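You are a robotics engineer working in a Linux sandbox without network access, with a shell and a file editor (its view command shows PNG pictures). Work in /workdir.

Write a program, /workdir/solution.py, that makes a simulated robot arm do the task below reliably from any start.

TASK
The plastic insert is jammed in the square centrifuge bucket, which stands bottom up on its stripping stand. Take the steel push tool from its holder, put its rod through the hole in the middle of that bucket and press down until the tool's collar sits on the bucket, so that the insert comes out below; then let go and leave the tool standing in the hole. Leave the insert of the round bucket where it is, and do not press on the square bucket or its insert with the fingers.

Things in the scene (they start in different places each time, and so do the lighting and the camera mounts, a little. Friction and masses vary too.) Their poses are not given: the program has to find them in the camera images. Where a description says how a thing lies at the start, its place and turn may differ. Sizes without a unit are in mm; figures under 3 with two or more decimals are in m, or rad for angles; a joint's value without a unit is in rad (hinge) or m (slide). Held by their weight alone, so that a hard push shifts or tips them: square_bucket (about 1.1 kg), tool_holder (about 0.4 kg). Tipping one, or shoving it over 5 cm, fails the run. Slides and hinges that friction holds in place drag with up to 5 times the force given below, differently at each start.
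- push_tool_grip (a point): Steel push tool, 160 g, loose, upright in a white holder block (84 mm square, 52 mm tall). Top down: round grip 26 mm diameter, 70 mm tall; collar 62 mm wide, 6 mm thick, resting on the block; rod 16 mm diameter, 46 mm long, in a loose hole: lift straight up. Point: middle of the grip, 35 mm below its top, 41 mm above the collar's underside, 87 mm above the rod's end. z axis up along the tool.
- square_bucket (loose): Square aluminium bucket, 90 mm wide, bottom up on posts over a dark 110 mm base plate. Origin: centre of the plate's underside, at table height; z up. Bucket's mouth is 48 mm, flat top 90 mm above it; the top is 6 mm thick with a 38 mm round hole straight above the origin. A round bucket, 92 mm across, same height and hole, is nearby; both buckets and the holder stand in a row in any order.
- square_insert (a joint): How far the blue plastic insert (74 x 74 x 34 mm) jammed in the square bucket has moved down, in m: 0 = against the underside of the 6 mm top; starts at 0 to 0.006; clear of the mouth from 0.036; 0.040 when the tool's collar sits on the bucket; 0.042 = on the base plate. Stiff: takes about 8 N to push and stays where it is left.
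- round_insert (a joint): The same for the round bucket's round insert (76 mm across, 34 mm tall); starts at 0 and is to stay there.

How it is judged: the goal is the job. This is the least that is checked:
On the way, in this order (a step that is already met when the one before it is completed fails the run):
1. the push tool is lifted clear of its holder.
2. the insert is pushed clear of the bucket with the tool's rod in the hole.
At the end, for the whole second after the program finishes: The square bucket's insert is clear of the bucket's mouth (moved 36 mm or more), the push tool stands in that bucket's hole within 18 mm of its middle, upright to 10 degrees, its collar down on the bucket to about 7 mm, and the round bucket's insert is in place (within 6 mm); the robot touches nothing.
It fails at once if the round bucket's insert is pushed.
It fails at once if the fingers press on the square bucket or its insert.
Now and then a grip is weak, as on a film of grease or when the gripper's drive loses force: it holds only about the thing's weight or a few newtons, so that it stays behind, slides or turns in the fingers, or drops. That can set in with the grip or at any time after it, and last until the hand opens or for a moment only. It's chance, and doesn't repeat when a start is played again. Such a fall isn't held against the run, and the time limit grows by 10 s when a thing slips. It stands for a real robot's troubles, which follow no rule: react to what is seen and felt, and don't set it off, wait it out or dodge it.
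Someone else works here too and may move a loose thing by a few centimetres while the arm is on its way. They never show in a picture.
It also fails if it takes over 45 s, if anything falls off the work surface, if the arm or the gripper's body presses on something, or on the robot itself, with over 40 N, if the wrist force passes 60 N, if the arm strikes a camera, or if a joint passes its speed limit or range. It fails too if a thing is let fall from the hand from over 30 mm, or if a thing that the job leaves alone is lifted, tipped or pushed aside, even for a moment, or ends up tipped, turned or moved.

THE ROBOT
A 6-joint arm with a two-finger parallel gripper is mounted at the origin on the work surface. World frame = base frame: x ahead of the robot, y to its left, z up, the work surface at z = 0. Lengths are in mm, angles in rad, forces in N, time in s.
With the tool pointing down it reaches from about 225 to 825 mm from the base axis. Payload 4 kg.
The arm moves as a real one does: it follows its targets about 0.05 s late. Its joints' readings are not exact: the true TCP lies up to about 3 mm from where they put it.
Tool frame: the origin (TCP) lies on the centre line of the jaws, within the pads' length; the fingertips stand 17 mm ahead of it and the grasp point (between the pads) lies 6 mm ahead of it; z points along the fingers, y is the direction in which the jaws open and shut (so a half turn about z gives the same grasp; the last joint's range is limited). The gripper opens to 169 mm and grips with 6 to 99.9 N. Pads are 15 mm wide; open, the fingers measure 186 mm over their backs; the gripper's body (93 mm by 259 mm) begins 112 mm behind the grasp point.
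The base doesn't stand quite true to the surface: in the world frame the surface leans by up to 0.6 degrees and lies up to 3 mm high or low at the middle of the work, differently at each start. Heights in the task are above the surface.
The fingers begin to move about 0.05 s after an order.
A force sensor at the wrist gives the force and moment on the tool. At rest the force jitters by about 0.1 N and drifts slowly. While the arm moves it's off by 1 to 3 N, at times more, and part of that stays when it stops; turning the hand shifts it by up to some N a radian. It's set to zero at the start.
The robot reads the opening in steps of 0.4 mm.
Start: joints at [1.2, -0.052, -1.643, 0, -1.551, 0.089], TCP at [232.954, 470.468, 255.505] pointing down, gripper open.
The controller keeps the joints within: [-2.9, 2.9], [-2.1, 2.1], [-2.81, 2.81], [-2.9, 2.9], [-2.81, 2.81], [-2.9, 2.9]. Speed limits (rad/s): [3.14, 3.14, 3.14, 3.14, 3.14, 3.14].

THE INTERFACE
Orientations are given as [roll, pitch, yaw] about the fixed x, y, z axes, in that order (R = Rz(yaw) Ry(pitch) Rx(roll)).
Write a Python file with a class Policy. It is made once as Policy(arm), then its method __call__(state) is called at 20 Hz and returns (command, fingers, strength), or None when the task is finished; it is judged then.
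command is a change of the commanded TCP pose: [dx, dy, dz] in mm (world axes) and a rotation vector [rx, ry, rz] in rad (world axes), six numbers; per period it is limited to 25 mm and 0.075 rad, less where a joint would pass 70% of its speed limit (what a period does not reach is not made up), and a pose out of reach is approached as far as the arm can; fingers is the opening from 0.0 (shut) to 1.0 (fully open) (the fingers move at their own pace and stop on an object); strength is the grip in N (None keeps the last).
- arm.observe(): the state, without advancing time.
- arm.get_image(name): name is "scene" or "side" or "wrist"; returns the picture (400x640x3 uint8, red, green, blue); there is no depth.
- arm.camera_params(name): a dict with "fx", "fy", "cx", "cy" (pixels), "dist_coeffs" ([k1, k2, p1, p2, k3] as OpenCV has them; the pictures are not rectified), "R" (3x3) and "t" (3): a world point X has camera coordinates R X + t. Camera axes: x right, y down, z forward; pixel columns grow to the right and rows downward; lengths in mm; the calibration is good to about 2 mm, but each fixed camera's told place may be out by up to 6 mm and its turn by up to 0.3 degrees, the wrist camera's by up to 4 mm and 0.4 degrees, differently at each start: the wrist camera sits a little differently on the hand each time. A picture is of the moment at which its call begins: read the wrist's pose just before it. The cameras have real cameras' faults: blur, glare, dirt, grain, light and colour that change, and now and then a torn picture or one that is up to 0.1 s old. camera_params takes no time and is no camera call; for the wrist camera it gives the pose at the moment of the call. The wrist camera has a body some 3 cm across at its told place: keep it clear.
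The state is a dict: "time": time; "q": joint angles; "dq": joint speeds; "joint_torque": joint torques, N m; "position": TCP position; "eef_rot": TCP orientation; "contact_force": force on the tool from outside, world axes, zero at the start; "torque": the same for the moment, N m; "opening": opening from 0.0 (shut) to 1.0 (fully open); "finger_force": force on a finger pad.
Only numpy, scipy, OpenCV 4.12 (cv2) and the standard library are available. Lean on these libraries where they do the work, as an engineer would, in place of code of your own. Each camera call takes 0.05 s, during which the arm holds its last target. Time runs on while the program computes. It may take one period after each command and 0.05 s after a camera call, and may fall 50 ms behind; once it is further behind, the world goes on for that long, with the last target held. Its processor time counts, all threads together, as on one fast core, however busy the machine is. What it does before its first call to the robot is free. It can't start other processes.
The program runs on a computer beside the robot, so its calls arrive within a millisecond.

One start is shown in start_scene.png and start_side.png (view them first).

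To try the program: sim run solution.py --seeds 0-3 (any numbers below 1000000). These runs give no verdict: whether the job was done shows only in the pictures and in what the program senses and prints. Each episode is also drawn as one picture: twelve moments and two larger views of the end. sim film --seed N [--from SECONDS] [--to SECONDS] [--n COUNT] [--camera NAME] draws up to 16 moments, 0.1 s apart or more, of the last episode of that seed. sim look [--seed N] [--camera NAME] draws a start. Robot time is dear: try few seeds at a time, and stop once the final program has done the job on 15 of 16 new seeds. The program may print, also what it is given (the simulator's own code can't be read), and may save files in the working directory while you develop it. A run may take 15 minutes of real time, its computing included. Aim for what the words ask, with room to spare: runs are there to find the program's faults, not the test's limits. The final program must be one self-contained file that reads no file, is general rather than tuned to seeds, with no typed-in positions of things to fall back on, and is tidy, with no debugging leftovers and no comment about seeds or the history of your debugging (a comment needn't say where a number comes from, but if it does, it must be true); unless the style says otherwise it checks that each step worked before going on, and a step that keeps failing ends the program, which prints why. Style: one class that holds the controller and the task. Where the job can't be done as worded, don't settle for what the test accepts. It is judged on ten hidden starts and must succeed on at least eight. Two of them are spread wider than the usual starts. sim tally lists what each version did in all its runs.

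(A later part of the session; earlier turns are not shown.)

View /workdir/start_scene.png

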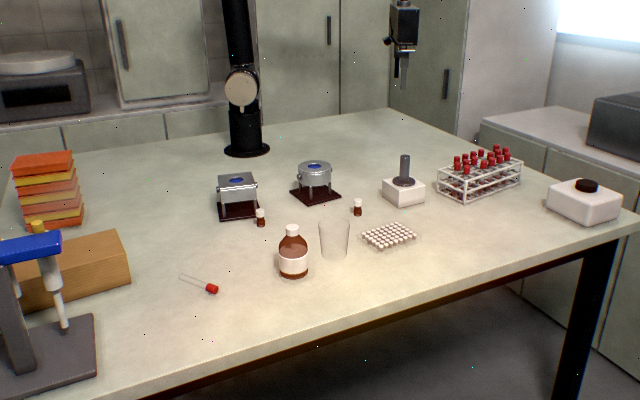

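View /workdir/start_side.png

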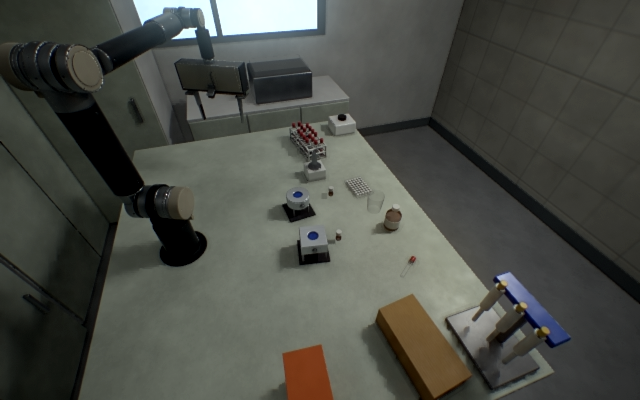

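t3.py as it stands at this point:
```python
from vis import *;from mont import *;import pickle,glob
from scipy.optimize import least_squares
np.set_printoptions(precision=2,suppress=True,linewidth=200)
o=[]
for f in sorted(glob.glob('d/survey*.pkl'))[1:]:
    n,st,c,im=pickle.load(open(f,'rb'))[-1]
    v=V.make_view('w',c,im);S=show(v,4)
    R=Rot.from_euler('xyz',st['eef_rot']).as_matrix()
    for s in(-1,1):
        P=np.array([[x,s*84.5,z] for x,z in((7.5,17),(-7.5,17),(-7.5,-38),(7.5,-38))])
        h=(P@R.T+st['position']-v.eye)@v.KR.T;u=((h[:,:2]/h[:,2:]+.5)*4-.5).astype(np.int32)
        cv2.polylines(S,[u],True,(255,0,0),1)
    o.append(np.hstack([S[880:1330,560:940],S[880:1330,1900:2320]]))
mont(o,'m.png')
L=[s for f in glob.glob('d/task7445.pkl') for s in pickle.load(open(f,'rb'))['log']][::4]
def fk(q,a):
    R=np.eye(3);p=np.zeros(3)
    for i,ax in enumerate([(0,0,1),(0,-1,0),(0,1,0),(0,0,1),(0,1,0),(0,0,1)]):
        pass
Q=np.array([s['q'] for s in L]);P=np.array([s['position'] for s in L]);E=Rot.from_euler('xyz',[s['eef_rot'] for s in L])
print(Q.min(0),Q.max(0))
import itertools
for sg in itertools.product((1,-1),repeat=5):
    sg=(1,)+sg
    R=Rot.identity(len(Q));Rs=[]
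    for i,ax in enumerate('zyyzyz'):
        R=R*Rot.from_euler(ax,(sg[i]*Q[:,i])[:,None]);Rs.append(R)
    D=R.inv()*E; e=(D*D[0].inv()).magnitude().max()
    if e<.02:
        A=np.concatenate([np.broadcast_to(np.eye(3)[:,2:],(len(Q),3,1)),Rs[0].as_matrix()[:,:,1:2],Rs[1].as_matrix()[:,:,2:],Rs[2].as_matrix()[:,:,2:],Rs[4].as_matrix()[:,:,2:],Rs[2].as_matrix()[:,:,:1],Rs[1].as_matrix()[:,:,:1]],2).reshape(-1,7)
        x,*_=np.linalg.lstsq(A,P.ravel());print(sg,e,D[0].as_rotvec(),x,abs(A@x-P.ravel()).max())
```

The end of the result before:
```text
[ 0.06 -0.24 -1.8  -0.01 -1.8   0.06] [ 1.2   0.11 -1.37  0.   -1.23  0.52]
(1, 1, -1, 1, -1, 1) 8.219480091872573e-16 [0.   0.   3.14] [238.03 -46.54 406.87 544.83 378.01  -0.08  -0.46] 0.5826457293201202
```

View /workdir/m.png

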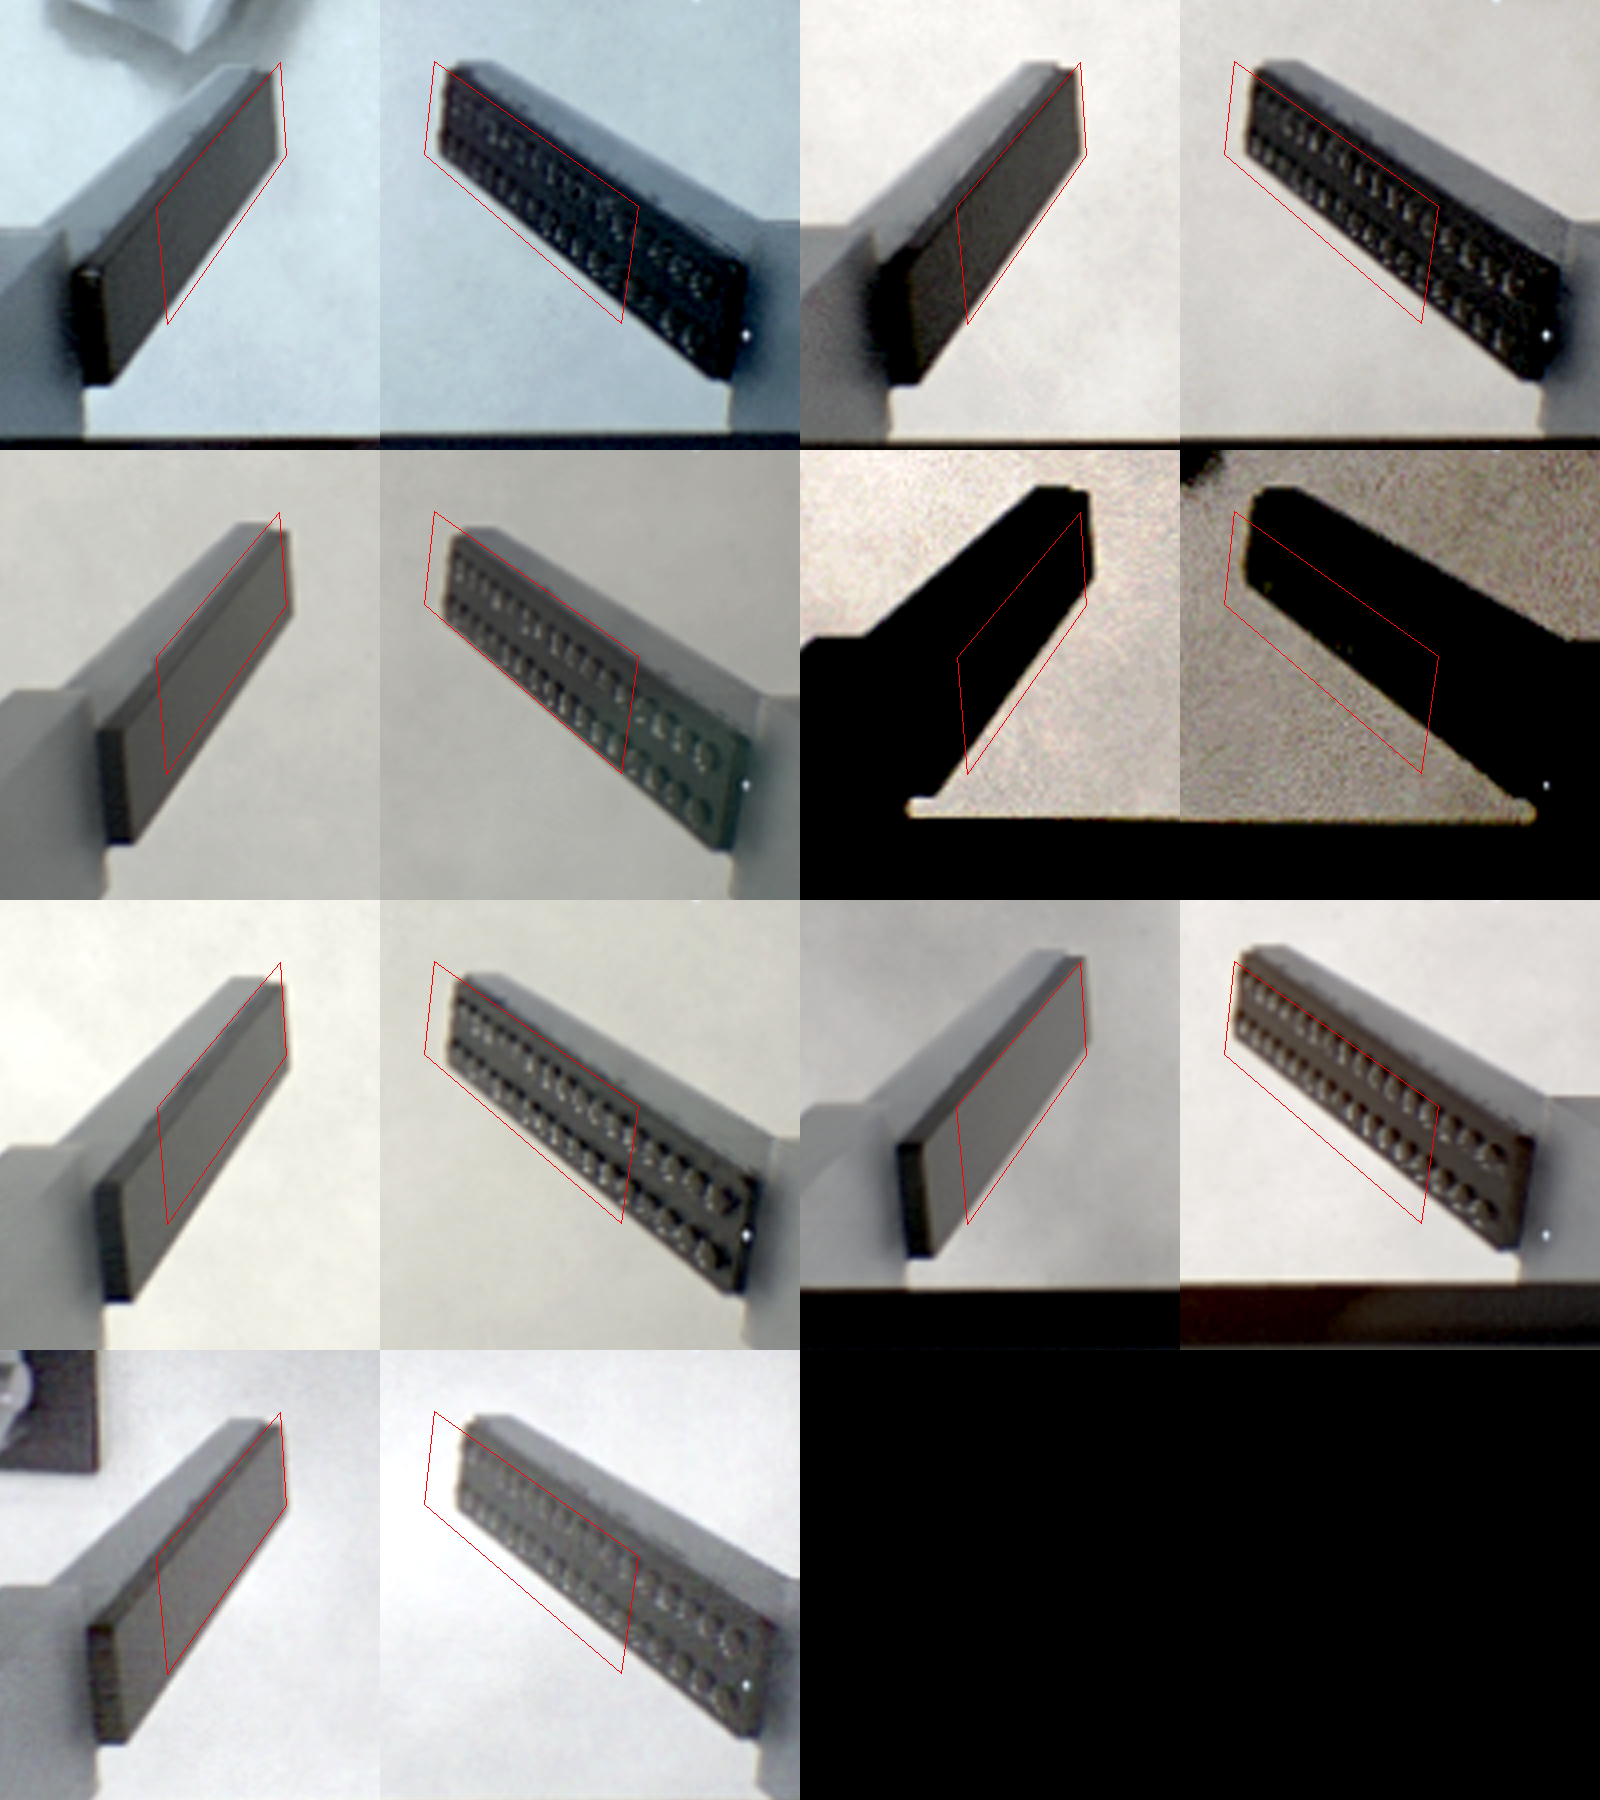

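```bash
cd /workdir; cat > solution.py <<'E'
"""Push the jammed insert out of the square centrifuge bucket with the push tool.

Things are found by matching the edges of their known shapes in all three cameras.
The task is a generator that yields one command per control period. A step that
goes wrong raises RuntimeError; the task then carries on from what it sees and feels.
Poses are 4x4 matrices; lengths are in mm, angles in rad, forces in N.
"""
from itertools import product
from types import SimpleNamespace

import cv2
import numpy as np
from scipy.ndimage import maximum_filter
from scipy.spatial.transform import Rotation

cv2.setNumThreads(1)

# Shapes are stacks of (section, half width, bottom, top) on their own z axis.
# The tool's and the holder's origin is under the collar, a bucket's is the top of its hole.
TOOL = (("round", 13, 6, 76), ("round", 31, 0, 6), ("round", 8, -46, 0))
HOLDER = (("square", 42, -52, 0),)
HOLE = (("ring", 19, 0, 0),)
PLATE = (("square", 55, -90, -82),)
SQUARE_BODY = (("square", 45, -42, 0),)
ROUND_BODY = (("round", 46, -42, 0),)
SQUARE = HOLE + SQUARE_BODY + PLATE
ROUND = HOLE + ROUND_BODY + PLATE
FINGERS = (("finger", 85.3, -50, 17),)      # the fully open pads, in the hand's frame
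HOLDER_TOP, BUCKET_TOP, ROD, COLLAR, GRIP_TOP = 52.0, 90.0, 46.0, 6.0, 76.0

# The robot. The link lengths are fitted to its joint and TCP readings.
PERIOD = 0.05
FULL_OPENING, FINGERTIP = 169.0, 17.0
SHOULDER_HEIGHT, SHOULDER_OFFSET, UPPER_ARM, FOREARM, HAND = 238.0, -46.5, 407.0, 545.0, 378.0
JOINT_RANGE = np.array([2.9, 2.1, 2.81, 2.9, 2.81, 2.9])
DOWN = np.diag([1.0, -1.0, -1.0])           # hand pointing down, camera on the far side
UP = np.array([0.0, 0.0, 1.0])
CAMERA_WEIGHT = {"wrist": 0.5, "scene": 0.25, "side": 0.25}

# The task.
LOOKOUTS = ((520, 0, 390), (570, -130, 360), (570, 130, 360))
GRIP_FORCE = 90.0
GRIP_HEIGHT = COLLAR + FINGERTIP + 7.0      # TCP up the tool: fingertips just above the collar
CARRY_HEIGHT = BUCKET_TOP + ROD + 22.0      # of the collar
PRESS_LIMIT = 48.0
SEEN = 0.3                                  # least edge score of a thing that is really there
ATTEMPTS = 6


class Policy:
    def __init__(self, arm):
        self.arm = arm
        self.state = None
        self.aim = None                     # commanded TCP pose
        self.opening = FULL_OPENING         # commanded opening
        self.camera_shift = {name: np.zeros(3) for name in CAMERA_WEIGHT}
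        self.tool = self.holder = self.square = self.round = None
        self.in_hand = None                 # the tool's pose in the hand's frame while it is held
        self.steps = self.task()

    def __call__(self, state):
        self.state = state
        if self.aim is None:
            self.aim = self.hand()
        command = next(self.steps, None)
        if command is None:
            return None
        return command, self.opening / FULL_OPENING, GRIP_FORCE

    # ---------------------------------------------------------------- task

    def task(self):
        try:
            yield from self.survey()
        except RuntimeError as trouble:
            self.say(f"stopped: {trouble}")
            return
        for attempt in range(ATTEMPTS):
            try:
                if not self.holding():
                    if attempt:
                        yield from self.find_tool_again()
                    if not self.seated():
                        yield from self.pick_up()
                if self.holding():
                    yield from self.bring_to_hole()
                    yield from self.press()
                    yield from self.let_go()
                    self.check_seated()
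                self.say("done: the insert is out and the tool stands in the hole")
                return
            except RuntimeError as trouble:
                self.say(f"attempt {attempt + 1}: {trouble}")
                reason = trouble
        self.say(f"stopped after {ATTEMPTS} attempts: {reason}")

    def survey(self):
        """Find the three things from above and bring the cameras into agreement."""
        first = self.view("wrist")
        for lookout in LOOKOUTS:
            yield from self.move(self.pose(lookout, DOWN), settle=0.3)
            self.camera_shift = {name: np.zeros(3) for name in CAMERA_WEIGHT}
            self.calibrate_wrist([first, self.view("wrist")])
            found = self.find_things(self.look())
            yield from self.wait(PERIOD)
            self.aim = self.hand()
            if found:
                return
        raise RuntimeError("the two buckets and the tool were not all found")

    def pick_up(self):
        """Grip the tool where it is and, unless it stands in the bucket, lift it clear."""
        in_holder = self.stands_in(self.holder, 15)
        self.opening = 84.0 if self.tilt(self.tool) < 0.35 else 52.0
        grasp = self.plan_grasp()
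        for stand_off in (100.0, 0.0):
            for _ in range(3):
                goal = self.shifted(grasp, -stand_off * grasp[:3, 2])
                yield from self.travel(goal) if stand_off else self.move(goal, guard=12)
                before = self.tool
                self.track_tool(in_holder)
                moved = self.tool[:3, 3] - before[:3, 3]
                grasp = self.regrasp_pose(grasp)
                if np.linalg.norm(moved) < (10 if stand_off else 3):
                    break
        yield from self.close_on_tool()
        if self.stands_in(self.square, 12):
            return
        try:
            rise = CARRY_HEIGHT - self.tool[2, 3]
            yield from self.move(self.shifted(self.aim, max(rise, 45) * UP), guard=25, settle=0.15,
                                 check=self.check_firm if in_holder else None)
            if self.track_in_hand(self.look()) > 8 and in_holder:
                raise RuntimeError("the tool slid in the fingers")
        except RuntimeError:
            if in_holder and self.holding():
                yield from self.put_back(grasp)
            raise

    def close_on_tool(self):
        self.opening = 0.0
        for _ in range(30):
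            yield from self.wait(PERIOD)
            if self.state["finger_force"] > 0.8 * GRIP_FORCE or self.gap() < 15:
                break
        yield from self.wait(0.1)
        self.in_hand = np.linalg.inv(self.hand()) @ self.tool
        self.in_hand[1, 3] = 0.0            # the jaws centre the tool
        if not self.holding():
            raise RuntimeError(f"the fingers closed to {self.gap():.0f} mm, not on the grip")

    def put_back(self, grasp):
        """Lower the tool into the holder it has just left, so that it can be gripped anew."""
        force = self.state["contact_force"][2]
        while self.aim[2, 3] > grasp[2, 3] and self.state["contact_force"][2] < force + 8:
            yield from self.step(self.shifted(self.aim, -min(3.0, self.aim[2, 3] - grasp[2, 3] + 0.01) * UP))
        yield from self.open_hand()

    def bring_to_hole(self):
        """Bring the tool upright over the square bucket, its rod just above the hole."""
        self.tool = self.hand() @ self.in_hand
        if self.stands_in(self.square, 12):
            return
        turn = self.plan_insertion()
        behind = turn[:3, 0] * (1, 1, 0) * -35.0    # from here the wrist camera sees past the collar
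        yield from self.travel(self.over_hole(turn, behind + (CARRY_HEIGHT - BUCKET_TOP) * UP), settle=0.2)
        for tries in range(5):
            views = self.look()
            slid = self.track_in_hand(views)
            self.track_square(views)
            self.tool = self.hand() @ self.in_hand
            off = self.tool[:3, 3] - ROD * self.tool[:3, 2] - self.square[:3, 3]
            if np.hypot(*off[:2]) < 4 and self.tilt(self.tool) < 0.1:
                return
            if off[2] < 5 and (np.hypot(*off[:2]) > 45 or off[2] < -4):
                yield from self.move(self.shifted(self.aim, (15 - off[2]) * UP), guard=15, settle=0)
            height = ROD + (max(off[2], 0) if slid > 8 and -4 <= off[2] < 5 else 12)
            yield from self.move(self.over_hole(turn, height * UP), guard=10, settle=0.2)
        raise RuntimeError("the rod could not be centred over the hole")

    def press(self):
        """Press down until the collar meets the bucket, felt as a rise over the insert's drag."""
        rest = self.state["contact_force"][2]
        tool_drop = self.aim[2, 3] - (self.aim @ self.in_hand)[2, 3]
        seat = self.square[2, 3] + tool_drop
        along_fingers = self.in_hand[2, 2] < -0.94
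        floor = (self.square[2, 3] + COLLAR + FINGERTIP if along_fingers else seat) - 8
        start, drag, height = self.aim, [], self.state["position"][2]
        while True:
            self.check_held()
            force = self.state["contact_force"][2] - rest
            advance, height = height - self.state["position"][2], self.state["position"][2]
            if advance > 0.4 and force > 5:
                drag.append(force)
            near_seat = height < seat + 10
            limit = PRESS_LIMIT
            if near_seat and len(drag) >= 5:
                limit = min(limit, np.percentile(drag, 75) + 15)
            if force > limit or height < floor:
                break
            speed = 12.0 if force > limit - 12 else 20.0 if near_seat else 30.0
            yield from self.step(self.shifted(self.aim, -speed * PERIOD * UP))
        self.say(f"pressed to {force:.0f} N, insert drag {np.median(drag or [0]):.0f} N, "
                 f"{height - seat:+.1f} mm from the expected seat")
        yield from self.move(self.shifted(self.aim, (height - self.aim[2, 3]) * UP), settle=0.05)
        self.tool = self.hand() @ self.in_hand
        if height > seat + ROD - 8:
            yield from self.move(self.shifted(start, 10 * UP))
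            raise RuntimeError("the rod did not enter the hole")

    def let_go(self):
        yield from self.open_hand()
        yield from self.move(self.shifted(self.aim, -85 * self.aim[:3, 2]), guard=15)

    def open_hand(self):
        self.in_hand = None
        self.opening = 84.0
        for _ in range(20):
            yield from self.wait(PERIOD)
            if self.gap() > 70:
                break

    def check_seated(self):
        self.measure_seat(self.look())
        if not self.seated():
            raise RuntimeError("the tool's collar is not down on the bucket")

    def measure_seat(self, views):
        """Measure the bucket and the tool in it from the same pictures."""
        self.track_square(views)
        upright = self.pose(self.square[:3, 3])
        shifts = self.grid(15, 3, np.arange(-3, 49, 3))
        _, tool = self.best(views, TOOL[:2], [upright], shifts, soft=True)
        score, self.tool = self.polish(views, TOOL[:2], tool)
        self.say(f"tool at {(self.tool - self.square)[:3, 3].round(1)} from the hole, score {score:.2f}")
        if score < SEEN:
            raise RuntimeError("the tool is not seen standing in the hole")

    def seated(self):
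        return self.stands_in(self.square, 14) and self.tool[2, 3] < self.square[2, 3] + 4

    def stands_in(self, thing, radius):
        off = self.tool[:3, 3] - thing[:3, 3]
        return np.hypot(*off[:2]) < radius and off[2] < ROD - 2 and self.tilt(self.tool) < 0.12

    def find_tool_again(self):
        """Back away with an empty hand and look for the tool, standing or fallen."""
        if self.in_hand is not None:
            self.tool = self.hand() @ self.in_hand
        near = self.tool[:3, 3] * (1, 1, 0)
        yield from self.open_hand()
        yield from self.move(self.shifted(self.aim, -80 * self.aim[:3, 2]), guard=15, settle=0)
        self.opening = FULL_OPENING
        yield from self.travel(self.pose(near + (-20, 0, 290), DOWN), settle=0.3)
        views = self.look()
        score, tool = self.search_tool(views, near)
        self.say(f"tool found at {tool[:3, 3].round()}, axis {tool[:3, 2].round(2)}, score {score:.2f}")
        if score < SEEN:
            raise RuntimeError("the tool was not found")
        self.tool = tool
        if self.stands_in(self.square, 25):
            self.measure_seat(views)

    # ---------------------------------------------------------------- planning

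    def plan_grasp(self):
        """The hand's pose on the grip: end on if the tool stands, else as nearly so as there is room."""
        axis = self.tool[:3, 2]
        if self.tilt(self.tool) < 0.35:
            turn = Rotation.align_vectors(axis, UP)[0].as_matrix()
            return self.pose(self.tool[:3, 3] + GRIP_HEIGHT * axis, turn @ DOWN)
        heading = np.arctan2(axis[1], axis[0])
        options = []
        for lean, flip, along in product(np.radians([45, 35, 25, 15, 5, -10]), (0, np.pi), (48, 58, 38)):
            turn = Rotation.from_euler("ZYZ", [heading, min(lean, self.tilt(self.tool)), flip]).as_matrix() @ DOWN
            grasp = self.pose(self.tool[:3, 3] + along * axis - 5 * turn[:, 2], turn)
            start = self.shifted(grasp, -100 * turn[:, 2])
            if self.reachable(self.aim, start, grasp):
                room = min(self.clearance(grasp, 52), 8)
                options.append((room + 4 * lean - 0.5 * (flip > 0) - 0.05 * abs(along - 48), grasp))
        if not options:
            raise RuntimeError("the fallen tool is out of reach")
        grasp = max(options, key=lambda option: option[0])[1]
        if self.clearance(grasp, 52) < -2:
            raise RuntimeError("there is no room for the hand where the tool fell")
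        return grasp

    def regrasp_pose(self, grasp):
        """Carry a planned grasp over to the tool's latest pose."""
        axis = self.tool[:3, 2]
        if self.tilt(self.tool) < 0.35:
            return self.plan_grasp()
        across = grasp[:3, 1] - (grasp[:3, 1] @ axis) * axis
        turn = Rotation.align_vectors(across, grasp[:3, 1])[0].as_matrix() @ grasp[:3, :3]
        along = np.clip((grasp[:3, 3] + 5 * grasp[:3, 2] - self.tool[:3, 3]) @ axis, 38, 58)
        return self.pose(self.tool[:3, 3] + along * axis - 5 * turn[:, 2], turn)

    def plan_insertion(self):
        """The hand's orientation that stands the held tool upright over the hole, with room to press."""
        hand = self.pose((0, 0, 0), DOWN)
        if self.in_hand[2, 2] < -0.94:
            return hand
        options = []
        for yaw in np.radians(np.arange(-180, 180, 15)):
            turn = self.pose((0, 0, 0), Rotation.from_euler("z", yaw).as_matrix() @ DOWN)
            low = self.over_hole(turn, np.zeros(3))
            high = self.shifted(low, (CARRY_HEIGHT - BUCKET_TOP) * UP)
            outward = low[0, 2] / np.hypot(*low[:2, 2])      # the bench is free on the robot's side
            if self.reachable(self.aim, high, low):
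                swing = Rotation.from_matrix(high[:3, :3] @ self.aim[:3, :3].T).magnitude()
                options.append((min(self.clearance(low, 26), 15) + 15 * min(outward, 0.7) - swing, turn))
        if not options:
            raise RuntimeError("the tool cannot be turned upright over the hole")
        return max(options, key=lambda option: option[0])[1]

    def over_hole(self, turn, offset):
        """The hand's pose nearest to `turn` that holds the tool upright at `offset` from the hole."""
        axis = turn[:3, :3] @ self.in_hand[:3, 2]
        rotation = Rotation.align_vectors(UP, axis)[0].as_matrix() @ turn[:3, :3]
        return self.pose(self.square[:3, 3] + offset - rotation @ self.in_hand[:3, 3], rotation)

    def clearance(self, hand, opening):
        """Least distance from the fingers, the gripper's body and the camera to the bench and the things."""
        back = opening / 2 + 9
        boxes = (((-8, 8), (-back, -back + 9, back - 9, back), np.linspace(-105, FINGERTIP, 12)),
                 (np.linspace(-47, 47, 4), np.linspace(-130, 130, 12), np.linspace(-230, -106, 6)),
                 ((65, 100), (-36, -6), (-225, -190)))
        points = np.array([p for box in boxes for p in product(*box)]) @ hand[:3, :3].T + hand[:3, 3]
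        room = points[:, 2].min() + 4
        for thing, half in ((self.holder, 42), (self.square, 50), (self.round, 50)):
            local = (points - thing[:3, 3]) @ thing[:3, :3]
            room = min(room, np.maximum(np.abs(local[:, :2]).max(1) - half, local[:, 2]).min())
        return room

    def reachable(self, *poses):
        """Whether straight moves through the poses keep the joints in range and the wrist bent."""
        last = np.array(self.state["q"])
        for a, b in zip(poses, poses[1:]):
            for share in np.linspace(0, 1, 12):
                q = self.joints(self.between(a, b, share))
                if q is None:
                    return False
                last = last + (q - last + np.pi) % (2 * np.pi) - np.pi
                if np.any(np.abs(last) > JOINT_RANGE - 0.1) or last[4] > -0.35:
                    return False
        return True

    @staticmethod
    def joints(hand):
        """Inverse kinematics with the elbow up and the wrist bent as at the start."""
        x, y, z = hand[:3, 3] - HAND * hand[:3, 2] - SHOULDER_HEIGHT * UP
        if np.hypot(x, y) < 150:
            return None
        out = np.sqrt(x * x + y * y - SHOULDER_OFFSET ** 2)
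        cosine = (out * out + z * z - UPPER_ARM ** 2 - FOREARM ** 2) / (2 * UPPER_ARM * FOREARM)
        if abs(cosine) > 0.97:
            return None
        base, elbow = np.arctan2(y, x) - np.arctan2(SHOULDER_OFFSET, out), np.arccos(cosine)
        shoulder = np.arctan2(out, z) - np.arctan2(FOREARM * np.sin(elbow), UPPER_ARM + FOREARM * cosine)
        forearm = Rotation.from_euler("ZY", [base, shoulder + elbow]).as_matrix()
        roll, bend, spin = Rotation.from_matrix(forearm.T @ hand[:3, :3]).as_euler("ZYZ")
        return np.array([base, shoulder, -elbow, roll, -bend, spin - np.pi])

    # ---------------------------------------------------------------- motion

    def hand(self):
        state = self.arm.observe()
        return self.pose(state["position"], Rotation.from_euler("xyz", state["eef_rot"]).as_matrix())

    def gap(self):
        return self.state["opening"] * FULL_OPENING

    def holding(self):
        return self.in_hand is not None and 20 < self.gap() < 30

    def check_held(self):
        if self.in_hand is not None and not self.holding():
            raise RuntimeError("the tool slipped out of the fingers")

    def check_firm(self):
        if self.state["finger_force"] < 0.3 * GRIP_FORCE:
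            raise RuntimeError("the grip went weak")

    def step(self, goal):
        turn = Rotation.from_matrix(goal[:3, :3] @ self.aim[:3, :3].T).as_rotvec()
        command = np.r_[goal[:3, 3] - self.aim[:3, 3], turn]
        self.aim = goal
        yield command

    def wait(self, seconds):
        for _ in range(round(seconds / PERIOD)):
            yield np.zeros(6)

    def move(self, goal, guard=20, settle=0.25, check=None):
        """Move smoothly and straight; stop if the force changes by `guard` or the tool is lost."""
        start, rest = self.aim, np.array(self.state["contact_force"])
        distance = np.linalg.norm(goal[:3, 3] - start[:3, 3])
        angle = Rotation.from_matrix(goal[:3, :3] @ start[:3, :3].T).magnitude()
        seconds = max(0.2, distance / 310, np.sqrt(distance / 220), angle / 0.9, np.sqrt(angle))
        count = int(np.ceil(seconds / PERIOD))
        for u in np.arange(1, count + 1) / count:
            yield from self.step(self.between(start, goal, u * u * (3 - 2 * u)))
            self.check_held()
            if check:
                check()
            push = self.state["contact_force"] - rest
            if np.linalg.norm(push) > guard and np.linalg.norm(self.state["contact_force"]) > guard:
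                yield from self.back_off(start)
                raise RuntimeError(f"the hand met something ({np.linalg.norm(push):.0f} N)")
        yield from self.wait(settle)
        if settle >= 0.2 and np.linalg.norm(self.hand()[:3, 3] - goal[:3, 3]) > 5:
            yield from self.wait(0.2)       # the controller cut some steps short: make them up
            self.aim = self.hand()
            for share in np.linspace(0.1, 1, 10):
                yield from self.step(self.between(self.aim, goal, share))
            yield from self.wait(settle)

    def back_off(self, start):
        way = start[:3, 3] - self.state["position"]
        goal = self.pose(self.state["position"] + way * min(1, 8 / (np.linalg.norm(way) + 1e-6)), self.aim[:3, :3])
        for share in (0.34, 0.5, 1.0):
            yield from self.step(self.between(self.aim, goal, share))
        yield from self.wait(0.2)

    def travel(self, goal, settle=0.25):
        """Move across the bench, rising first if the hand has to swing over or starts too low."""
        swing = self.between(self.aim, goal, 1.0)[:3, 2] @ self.aim[:3, 2] < 0.95
        far = np.hypot(*(goal - self.aim)[:2, 3]) > 60
        lowest = 200.0 if swing else 160.0 if far else 0.0
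        if self.aim[2, 3] < lowest - 5:
            yield from self.move(self.shifted(self.aim, (lowest - self.aim[2, 3]) * UP), settle=0)
        if goal[2, 3] < lowest - 5:
            yield from self.move(self.shifted(goal, (lowest - goal[2, 3]) * UP), settle=0)
        yield from self.move(goal, guard=15, settle=settle)

    # ---------------------------------------------------------------- finding things

    def calibrate_wrist(self, views):
        """Correct the wrist camera's told place by where the open fingers appear."""
        shifts = self.grid(6, 0.5, np.arange(-4, 4.1, 1))
        scores = np.mean([self.match(v, FINGERS, v.hand, shifts @ v.hand[:3, :3].T) for v in views], axis=0)
        if scores.max() > SEEN:
            self.camera_shift["wrist"] = -shifts[scores.argmax()]

    def find_things(self, views):
        """Search the bench for the tool in its holder and for both buckets; True if all are there."""
        yaws = np.radians(np.arange(0, 90, 7.5))
        shifts = self.grid(16, 2)

        def fit(shape, place):
            scores = np.array([[self.match(v, shape, self.turned(self.pose(place), UP * yaw), shifts, True)
                                for v in views] for yaw in yaws])
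            k = scores.max(2).sum(1).argmax()
            return self.turned(self.pose(place), UP * yaws[k]), scores[k]

        def squareness(place):
            pose, _ = fit(SQUARE, place)
            return sum(self.match(v, SQUARE_BODY, pose, shifts, True).max()
                       - self.match(v, ROUND_BODY, pose, shifts, True).max() for v in views)

        holes = self.peaks(views, HOLE, BUCKET_TOP, 2)
        holes.sort(key=squareness, reverse=True)
        shapes = (TOOL + HOLDER, SQUARE, ROUND)
        fits = [fit(*job) for job in zip(shapes, self.peaks(views, TOOL[:2], HOLDER_TOP, 1) + holes)]
        if min(scores.max(1).mean() for _, scores in fits) < SEEN:
            return False
        self.holder, self.square, self.round = (pose for pose, _ in fits)
        self.tool = self.pose(self.holder[:3, 3])
        for k, view in enumerate(views[1:], 1):
            self.camera_shift[view.name] = -shifts[sum(scores[k] for _, scores in fits).argmax()]
        return True

    def peaks(self, views, shape, height, count):
        """The places on the bench where a shape that is alike from all sides fits best."""
        xs, ys, tile = np.arange(300, 801, 100), np.arange(-400, 401, 100), self.grid(48, 4)
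        total = 0
        for view in views:
            scores = np.block([[self.match(view, shape, self.pose((x, y, height)), tile, True).reshape(25, 25)
                                for y in ys] for x in xs])
            if view.name != "wrist":
                scores = maximum_filter(scores, 7)      # slack for the fixed cameras' told places
            total = total + CAMERA_WEIGHT[view.name] * scores
        cells = np.argwhere(total == maximum_filter(total, 35))
        cells = cells[np.argsort(-total[tuple(cells.T)])]
        places = []
        for i, j in cells:
            place = np.array([xs[0] - 48 + 4 * i, ys[0] - 48 + 4 * j, height])
            if all(np.linalg.norm(place - other) > 70 for other in places):
                places.append(place)
        return places[:count]

    def track(self, views, shape, pose):
        """Find an upright thing again that may have been moved by some centimetres."""
        _, pose = self.best(views, shape, [pose], self.grid(60, 3), soft=True)
        turns = [self.turned(pose, UP * yaw) for yaw in np.radians(np.arange(-20, 21, 5))]
        _, pose = self.best(views, shape, turns, self.grid(3, 1.5), soft=True)
        return self.polish(views, shape, pose)

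    def track_square(self, views):
        score, pose = self.track(views, SQUARE, self.square)
        if score < SEEN:
            raise RuntimeError("the square bucket is not seen")
        self.square = pose

    def track_tool(self, in_holder):
        views = self.look()
        if in_holder:
            score, holder = self.track(views, TOOL + HOLDER, self.holder)
            tool = self.pose(holder[:3, 3])
        else:
            score, tool = self.fit_loose(views, self.tool, 30)
        if score < SEEN:
            raise RuntimeError("the tool is not seen where it was")
        self.tool = tool
        if in_holder:
            self.holder = holder

    def track_in_hand(self, views):
        """Update the tool's pose in the fingers; returns how far the rod's end has moved there."""
        self.check_held()
        hand = views[0].hand
        expected = hand @ self.in_hand
        stay, _ = self.best(views, TOOL, [expected], self.grid(2, 2, (-2, 0, 2)), soft=True)
        shifts = np.array([a * hand[:3, 0] + b * hand[:3, 2]
                           for a, b in product(np.arange(-10, 11, 2), np.arange(-10, 61, 2))])
        angles = np.radians(np.arange(-40, 41, 5) if stay < 0.35 else [0])
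        pivot = hand[:3, 3]
        poses = [self.turned(expected, angle * hand[:3, 1], pivot) for angle in angles]
        score, tool = self.best(views, TOOL, poses, shifts, soft=True)
        if score < stay + 0.06:
            return 0.0
        self.in_hand = np.linalg.inv(hand) @ tool
        moved = np.linalg.norm((tool - expected) @ (0, 0, -ROD, 1))
        self.say(f"the rod's end is {moved:.0f} mm from where it was in the hand")
        return moved

    def search_tool(self, views, near):
        """Look for the tool standing in or on something, lying on the bench, or leaning."""
        options = []
        for thing in (self.holder, self.square, self.round):
            options.append(self.best(views, TOOL[:2], [self.pose(thing[:3, 3])],
                                     self.grid(48, 4, np.arange(0, 49, 6)), soft=True))
        score, tool = max(options, key=lambda option: option[0])
        if score > 0.4:
            return self.polish(views, TOOL[:2], tool)
        headings = np.radians(np.arange(0, 360, 15))
        for dx, dy in product((-100, 100), repeat=2):
            place = near + (dx, dy, 0)
            lying = [self.pose(place + 30 * UP, Rotation.from_euler("ZY", [h, 1.82]).as_matrix()) for h in headings]
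            options.append(self.best(views, TOOL, lying + [self.pose(place + ROD * UP)], self.grid(100, 4), soft=True))
        options.sort(key=lambda option: -option[0])
        return max((self.fit_loose(views, tool, 8) for _, tool in options[:3]), key=lambda option: option[0])

    def fit_loose(self, views, tool, reach):
        """Refine both the place and the direction of the loose tool."""
        _, tool = self.best(views, TOOL, [tool], self.grid(reach, 2), soft=True)
        for angle, spacing in ((0.16, 3), (0.08, 2), (0.04, 1), (0.02, 1)):
            poses = [self.turned(tool, angle * (tool[:3, :2] @ way)) for way in product((0, -1, 1), repeat=2)]
            shifts = self.grid(2 * spacing, spacing, spacing * np.arange(-2, 3))
            score, tool = self.best(views, TOOL, poses, shifts, soft=spacing > 1)
        return score, tool

    def polish(self, views, shape, pose):
        _, pose = self.best(views, shape, [pose], self.grid(4, 1, np.arange(-6, 7, 2)))
        turns = [self.turned(pose, UP * yaw) for yaw in (0, -0.03, 0.03)]
        return self.best(views, shape, turns, self.grid(1, 0.5, (-1, 0, 1)))

    # ---------------------------------------------------------------- edge matching

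    def look(self):
        return [self.view(name) for name in CAMERA_WEIGHT]

    def view(self, name):
        """Take a picture and turn it into a field of edge directions that does not depend on exposure."""
        hand, camera = self.hand(), self.arm.camera_params(name)
        image = self.arm.get_image(name).astype(np.float32)
        K = np.array([[camera["fx"], 0, camera["cx"]], [0, camera["fy"], camera["cy"]], [0, 0, 1.0]])
        if np.any(camera["dist_coeffs"]):
            image = cv2.undistort(image, K, np.asarray(camera["dist_coeffs"], float))
        image = cv2.GaussianBlur(image, (0, 0), 0.9)
        image = cv2.log(image + 0.3 * float(np.median(image[::8, ::8])) + 1.5)
        gx, gy = cv2.Sobel(image, -1, 1, 0), cv2.Sobel(image, -1, 0, 1)
        xx, yy, xy = (cv2.transform(a * b, np.ones((1, 3))) for a, b in ((gx, gx), (gy, gy), (gx, gy)))
        energy = xx + yy
        noise = 6 * float(np.median(energy[:320:4, ::4])) + 0.01
        scale = 0.5 * (energy + cv2.GaussianBlur(energy, (0, 0), 2.0)) + noise
        sharp = cv2.merge([(xx - yy) / scale, 2 * xy / scale])      # cos and sin of twice the edge's angle
        R, shift = np.array(camera["R"]), self.camera_shift[name]
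        eye = -R.T @ camera["t"] + (hand[:3, :3] @ shift if name == "wrist" else shift)
        blur = float(np.clip(550 / max(eye[2] - 70, 1), 1.2, 2.2)) if name == "wrist" else 0.7
        return SimpleNamespace(name=name, hand=hand, eye=eye, projection=K @ R,
                               sharp=sharp, soft=cv2.GaussianBlur(sharp, (0, 0), blur))

    def best(self, views, shape, poses, shifts, soft=False):
        """The best score over all views among the poses, each tried at every shift, and its pose."""
        scores = np.array([sum(CAMERA_WEIGHT[v.name] * self.match(v, shape, pose, shifts, soft) for v in views)
                           for pose in poses])
        i, j = np.unravel_index(scores.argmax(), scores.shape)
        return scores[i, j], self.shifted(poses[i], shifts[j])

    def match(self, view, shape, pose, shifts, soft=False):
        """For each shift of the pose, how well the shape's visible edges lie along the picture's."""
        R, origin = pose[:3, :3], pose[:3, 3]
        points, tangents = self.outline(shape, R.T @ (view.eye - origin))
        pixels = (points @ R.T + origin - view.eye) @ view.projection.T
        ahead = tangents @ R.T @ view.projection.T
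        along = ahead[:, :2] * pixels[:, 2:] - pixels[:, :2] * ahead[:, 2:]
        angle = 2 * np.arctan2(along[:, 0], -along[:, 1])
        weight = np.sqrt(np.linalg.norm(along, axis=1))
        wanted = np.c_[np.cos(angle), np.sin(angle)] * (weight / weight.sum())[:, None]
        pixels, offsets = pixels.astype(np.float32), (shifts @ view.projection.T).astype(np.float32)
        depth = np.maximum(pixels[:, 2] + offsets[:, 2:], 1)
        found = cv2.remap(view.soft if soft else view.sharp, (pixels[:, 0] + offsets[:, :1]) / depth,
                          (pixels[:, 1] + offsets[:, 1:2]) / depth, cv2.INTER_LINEAR)
        return found.reshape(len(shifts), -1) @ wanted.astype(np.float32).ravel()

    @staticmethod
    def outline(shape, eye):
        """Points on the edges of a shape that can be seen from `eye`, and the edges' directions."""
        points, tangents = [], []

        def line(a, b, spacing=5.0):
            a, way = np.array(a, float), np.subtract(b, a)
            length = np.linalg.norm(way)
            count = max(1, int(length / spacing))
            points.append(a + np.outer((np.arange(count) + 0.5) / count, way))
            tangents.append(np.tile(way / length, (count, 1)))

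        for section, r, low, high in shape:
            if section == "finger":
                for side in (-1, 1):
                    line((-7.5, side * r, low), (-7.5, side * r, high))
                    line((-7.5, side * r, high), (7.5, side * r, high), 1.5)
                    line((7.5, side * (r + 1), high), (7.5, side * (r + 7), high), 1.0)
            elif section == "square":
                corners = [(r, r), (-r, r), (-r, -r), (r, -r)]
                for a, b in zip(corners, corners[1:] + corners[:1]):
                    line((*a, low), (*b, low))
                    line((*a, high), (*b, high))
                    line((*a, low), (*a, high))
            else:
                around = np.linspace(0, 2 * np.pi, int(1.25 * max(r, 24)), endpoint=False)
                cos, sin = np.cos(around), np.sin(around)
                for z in {low, high}:
                    points.append(np.stack([r * cos, r * sin, np.full_like(cos, z)], 1))
                    tangents.append(np.stack([-sin, cos, 0 * cos], 1))
                distance = np.hypot(eye[0], eye[1])
                if section == "round" and distance > r:
                    for side in (-1, 1):
                        rim = np.arctan2(eye[1], eye[0]) + side * np.arccos(r / distance)
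                        line((r * np.cos(rim), r * np.sin(rim), low), (r * np.cos(rim), r * np.sin(rim), high))
        points, tangents = np.vstack(points), np.vstack(tangents)
        rays = (eye - points) / np.linalg.norm(eye - points, axis=1, keepdims=True)
        x, y, z = points.T[:, :, None] + rays.T[:, :, None] * np.r_[2, 4, 7:130:5]
        radial = {"round": np.sqrt(x * x + y * y), "square": np.maximum(np.abs(x), np.abs(y))}
        visible = np.ones(len(points), bool)
        for section, r, low, high in shape:
            if section in radial:
                visible &= ~((radial[section] < r - 0.2) & (z > low) & (z < high)).any(1)
        return points[visible], tangents[visible]

    # ---------------------------------------------------------------- small helpers

    @staticmethod
    def grid(reach, spacing, heights=(0,)):
        steps = np.arange(-reach, reach + spacing / 2, spacing)
        return np.stack(np.meshgrid(steps, steps, heights, indexing="ij"), -1).reshape(-1, 3).astype(float)

    @staticmethod
    def pose(position, rotation=np.eye(3)):
        pose = np.eye(4)
        pose[:3, :3], pose[:3, 3] = rotation, position
        return pose

    def shifted(self, pose, shift):
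        return self.pose(pose[:3, 3] + shift, pose[:3, :3])

    def turned(self, pose, rotation_vector, pivot=None):
        pivot = pose[:3, 3] if pivot is None else pivot
        turn = Rotation.from_rotvec(rotation_vector).as_matrix()
        return self.pose(pivot + turn @ (pose[:3, 3] - pivot), turn @ pose[:3, :3])

    def between(self, a, b, share):
        turn = Rotation.from_matrix(b[:3, :3] @ a[:3, :3].T).as_rotvec()
        return self.shifted(self.turned(a, share * turn), share * (b - a)[:3, 3])

    @staticmethod
    def tilt(pose):
        return np.arccos(np.clip(pose[2, 2], -1, 1))

    def say(self, text):
        print(f"{self.state['time']:5.1f} s  {text}")
E
cat > devtail.py <<'E'

import pickle, time as _t
np.set_printoptions(precision=2,suppress=True,linewidth=200)
Base=Policy
class ArmLog:
    def __init__(s,arm): s.a=arm; s.shots=[]
    def observe(s): return s.a.observe()
    def camera_params(s,n): return s.a.camera_params(n)
    def get_image(s,n):
        st=s.a.observe();c=s.a.camera_params(n);im=s.a.get_image(n);s.shots.append((n,st,c,im));return im
class Policy(Base):
    def __init__(s,arm):
        super().__init__(ArmLog(arm)); s.log=[]; s.ev=[]; s.id=int(abs(arm.camera_params('scene')['t'][0])*1000)%100000
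    def __call__(s,st):
        s.log.append(st)
        r=super().__call__(st)
        if r is None:
            print('id',s.id)
            pickle.dump(dict(shots=s.arm.shots,log=s.log,ev=s.ev,shift=s.camera_shift),open('d/run%d.pkl'%s.id,'wb'))
        return r
    def note(s,tag,shape,score,pose):
        s.ev.append((tag,len(s.arm.shots),shape,score,pose)); s.say(f'   {tag} {score:.2f} {pose[:3,3]} ax {pose[:3,2]}')
    def track(s,v,shape,p):
        r=super().track(v,shape,p); s.note('sq' if shape==SQUARE else 'holder',shape,*r); return r
    def fit_loose(s,*a):
        r=super().fit_loose(*a); s.note('loose',TOOL,*r); return r
    def track_in_hand(s,v):
        r=super().track_in_hand(v); p=v[0].hand@s.in_hand
        s.note('inhand',TOOL,s.best(v,TOOL,[p],s.grid(2,2,(-2,0,2)),True)[0],p); return r
    def find_things(s,v):
        r=super().find_things(v); print('   shifts',s.camera_shift, r and [x[:2,3] for x in (s.holder,s.square,s.round)]); return r
E
cat > mk.sh <<'E'
cat solution.py devtail.py > dev.py
E
sh mk.sh; cat > t4.py <<'E'
import solution as S,pickle,numpy as np
from scipy.spatial.transform import Rotation as Rot
for s in pickle.load(open('d/task7445.pkl','rb'))['log'][::100]:
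    print(S.Policy.joints(S.Policy.pose(s['position'],Rot.from_euler('xyz',s['eef_rot']).as_matrix())).round(3),s['q'].round(3))
E
python3 t4.py; sim run dev.py --seeds 0-3
```

```text
[ 1.199e+00 -5.200e-02 -1.647e+00  4.000e-03 -1.549e+00 -6.195e+00] [ 1.2   -0.05  -1.645  0.004 -1.549  0.089]
[ 0.512  0.068 -1.732  0.    -1.34  -5.772] [ 0.512  0.07  -1.73   0.    -1.34   0.512]
[ 6.700e-02 -8.000e-02 -1.771e+00 -1.000e-03 -1.451e+00 -6.217e+00] [ 6.700e-02 -7.800e-02 -1.769e+00 -1.000e-03 -1.451e+00  6.600e-02]
[ 6.100e-02  6.900e-02 -1.765e+00  1.000e-03 -1.307e+00 -6.221e+00] [ 6.100e-02  7.100e-02 -1.763e+00  1.000e-03 -1.307e+00  6.200e-02]
seed 0: ran (14.85 s, 0.6 s of it while the program computed)
  peaks (forces smoothed over 0.04 s; joint_speed as a share of its limit): {'wrist_N': 25.97, 'joint_speed': 0.32}
  printed:
       shifts {'wrist': array([ 1., -2.,  2.]), 'scene': array([12.,  2., -0.]), 'side': array([ 4.,  8., -0.])} [array([508., 236.]), array([556.,  -8.]), array([ 592., -240.])]
      4.5 s     holder 0.60 [510.5 235.   54. ] ax [0. 0. 1.]
      5.6 s     holder 0.54 [510.5 234.   54. ] ax [0. 0. 1.]
      7.0 s     inhand 0.40 [510.89 234.17 159.11] ax [-0. -0.  1.]
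      8.5 s     inhand 0.44 [520.39  -9.53 158.69] ax [ 0. -0.  1.]
      8.5 s     sq 0.86 [557. -10.  92.] ax [0. 0. 1.]
      9.3 s     inhand 0.44 [558.1  -11.44 149.37] ax [-0. -0.  1.]
      9.3 s     sq 0.73 [556.5 -10.5  92. ] ax [0. 0. 1.]
     11.9 s  pressed to 27 N, insert drag 11 N, -1.6 mm from the expected seat
     13.4 s     sq 0.76 [556.5 -10.   93. ] ax [0. 0. 1.]
     13.4 s  tool at [ 3.  0. -1.] from the hole, score 0.58
     13.4 s  done: the insert is out and the tool stands in the hole
    id 7445
seed 1: ran (15.32 s, 0.72 s of it while the program computed)
  peaks (forces smoothed over 0.04 s; joint_speed as a share of its limit): {'wrist_N': 25.66, 'joint_speed': 0.32}
  printed:
       shifts {'wrist': array([0.5, 2. , 2. ]), 'scene': array([-14.,   8.,  -0.]), 'side': array([-0., 12., -0.])} [array([536., 248.]), array([ 544., -144.]), array([568.,  60.])]
      4.6 s     holder 0.54 [536.5 248.5  51. ] ax [0. 0. 1.]
      5.7 s     holder 0.52 [536.5 248.   50. ] ax [0. 0. 1.]
      7.2 s     inhand 0.30 [537.25 248.46 159.23] ax [-0. -0.  1.]
      8.9 s     inhand 0.30 [ 507.75 -144.92  158.15] ax [ 0. -0.  1.]
      8.9 s     sq 0.68 [ 541. -147.   90.] ax [0. 0. 1.]
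      9.7 s     inhand 0.25 [ 541.72 -147.1   147.4 ] ax [-0.  0.  1.]
      9.7 s     sq 0.49 [ 541.5 -147.5   91. ] ax [0. 0. 1.]
     12.4 s  pressed to 28 N, insert drag 11 N, -2.9 mm from the expected seat
     13.9 s     sq 0.48 [ 541.5 -147.5   91. ] ax [0. 0. 1.]
     13.9 s  tool at [ 2.5  1.5 -1. ] from the hole, score 0.45
     13.9 s  done: the insert is out and the tool stands in the hole
    id 14502
seed 2: ran (14.56 s, 0.46 s of it while the program computed)
  peaks (forces smoothed over 0.04 s; joint_speed as a share of its limit): {'wrist_N': 26.68, 'joint_speed': 0.32}; upsets: ['square_bucket was moved 19 mm at 7.5 s']
  printed:
       shifts {'wrist': array([ 2. , -1.5,  1. ]), 'scene': array([ 2., -0., -0.]), 'side': array([-6., -2., -0.])} [array([480.,  12.]), array([588., 204.]), array([ 628., -228.])]
      4.2 s     holder 0.74 [480.  14.  51.] ax [0. 0. 1.]
      5.3 s     holder 0.65 [480.  14.  50.] ax [0. 0. 1.]
      6.8 s     inhand 0.45 [480.06  13.22 158.19] ax [0. 0. 1.]
      8.1 s     inhand 0.45 [552.65 204.02 158.17] ax [-0.  0.  1.]
      8.1 s     sq 0.87 [603.5 195.   91. ] ax [0. 0. 1.]
      9.0 s     inhand 0.38 [604.5  192.81 148.52] ax [-0.  0.  1.]
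      9.0 s     sq 0.79 [603.5 195.   91. ] ax [0. 0. 1.]
     11.7 s  pressed to 27 N, insert drag 11 N, -1.7 mm from the expected seat
     13.1 s     sq 0.77 [603.5 194.5  91. ] ax [0. 0. 1.]
     13.1 s  tool at [1.5 1.  0. ] from the hole, score 0.61
     13.1 s  done: the insert is out and the tool stands in the hole
    id 32460
seed 3: ran (15.07 s, 0.37 s of it while the program computed)
  peaks (forces smoothed over 0.04 s; joint_speed as a share of its limit): {'wrist_N': 25.94, 'joint_speed': 0.32}; upsets: ['square_bucket was moved 25 mm at 7.8 s']
  printed:
       shifts {'wrist': array([-1., -1.,  3.]), 'scene': array([-12.,   8.,  -0.]), 'side': array([-2.,  8., -0.])} [array([508., 168.]), array([ 536., -296.]), array([608., -88.])]
      4.2 s     holder 0.71 [510.  167.5  49. ] ax [0. 0. 1.]
      5.3 s     holder 0.60 [509.5 167.   48. ] ax [0. 0. 1.]
      6.8 s     inhand 0.47 [510.04 167.68 159.16] ax [-0. -0.  1.]
      8.7 s     inhand 0.44 [ 500.73 -295.76  158.15] ax [-0.  0.  1.]
      8.7 s     sq 0.83 [ 521.  -277.5   89. ] ax [0. 0. 1.]
      9.4 s     inhand 0.42 [ 522.13 -275.82  146.68] ax [-0. -0.  1.]
      9.4 s     sq 0.79 [ 521.  -277.5   89. ] ax [0. 0. 1.]
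     12.2 s  pressed to 27 N, insert drag 11 N, -4.3 mm from the expected seat
     13.6 s     sq 0.77 [ 521.  -277.5   90. ] ax [0. 0. 1.]
     13.6 s  tool at [ 1.  1. -3.] from the hole, score 0.75
     13.6 s  done: the insert is out and the tool stands in the hole
    id 2326
seed 0 drawn, picture: /workdir/pics/film_25_0.png
seed 1 drawn, picture: /workdir/pics/film_25_1.png
seed 2 drawn, picture: /workdir/pics/film_25_2.png
seed 3 drawn, picture: /workdir/pics/film_25_3.png
4 run
```

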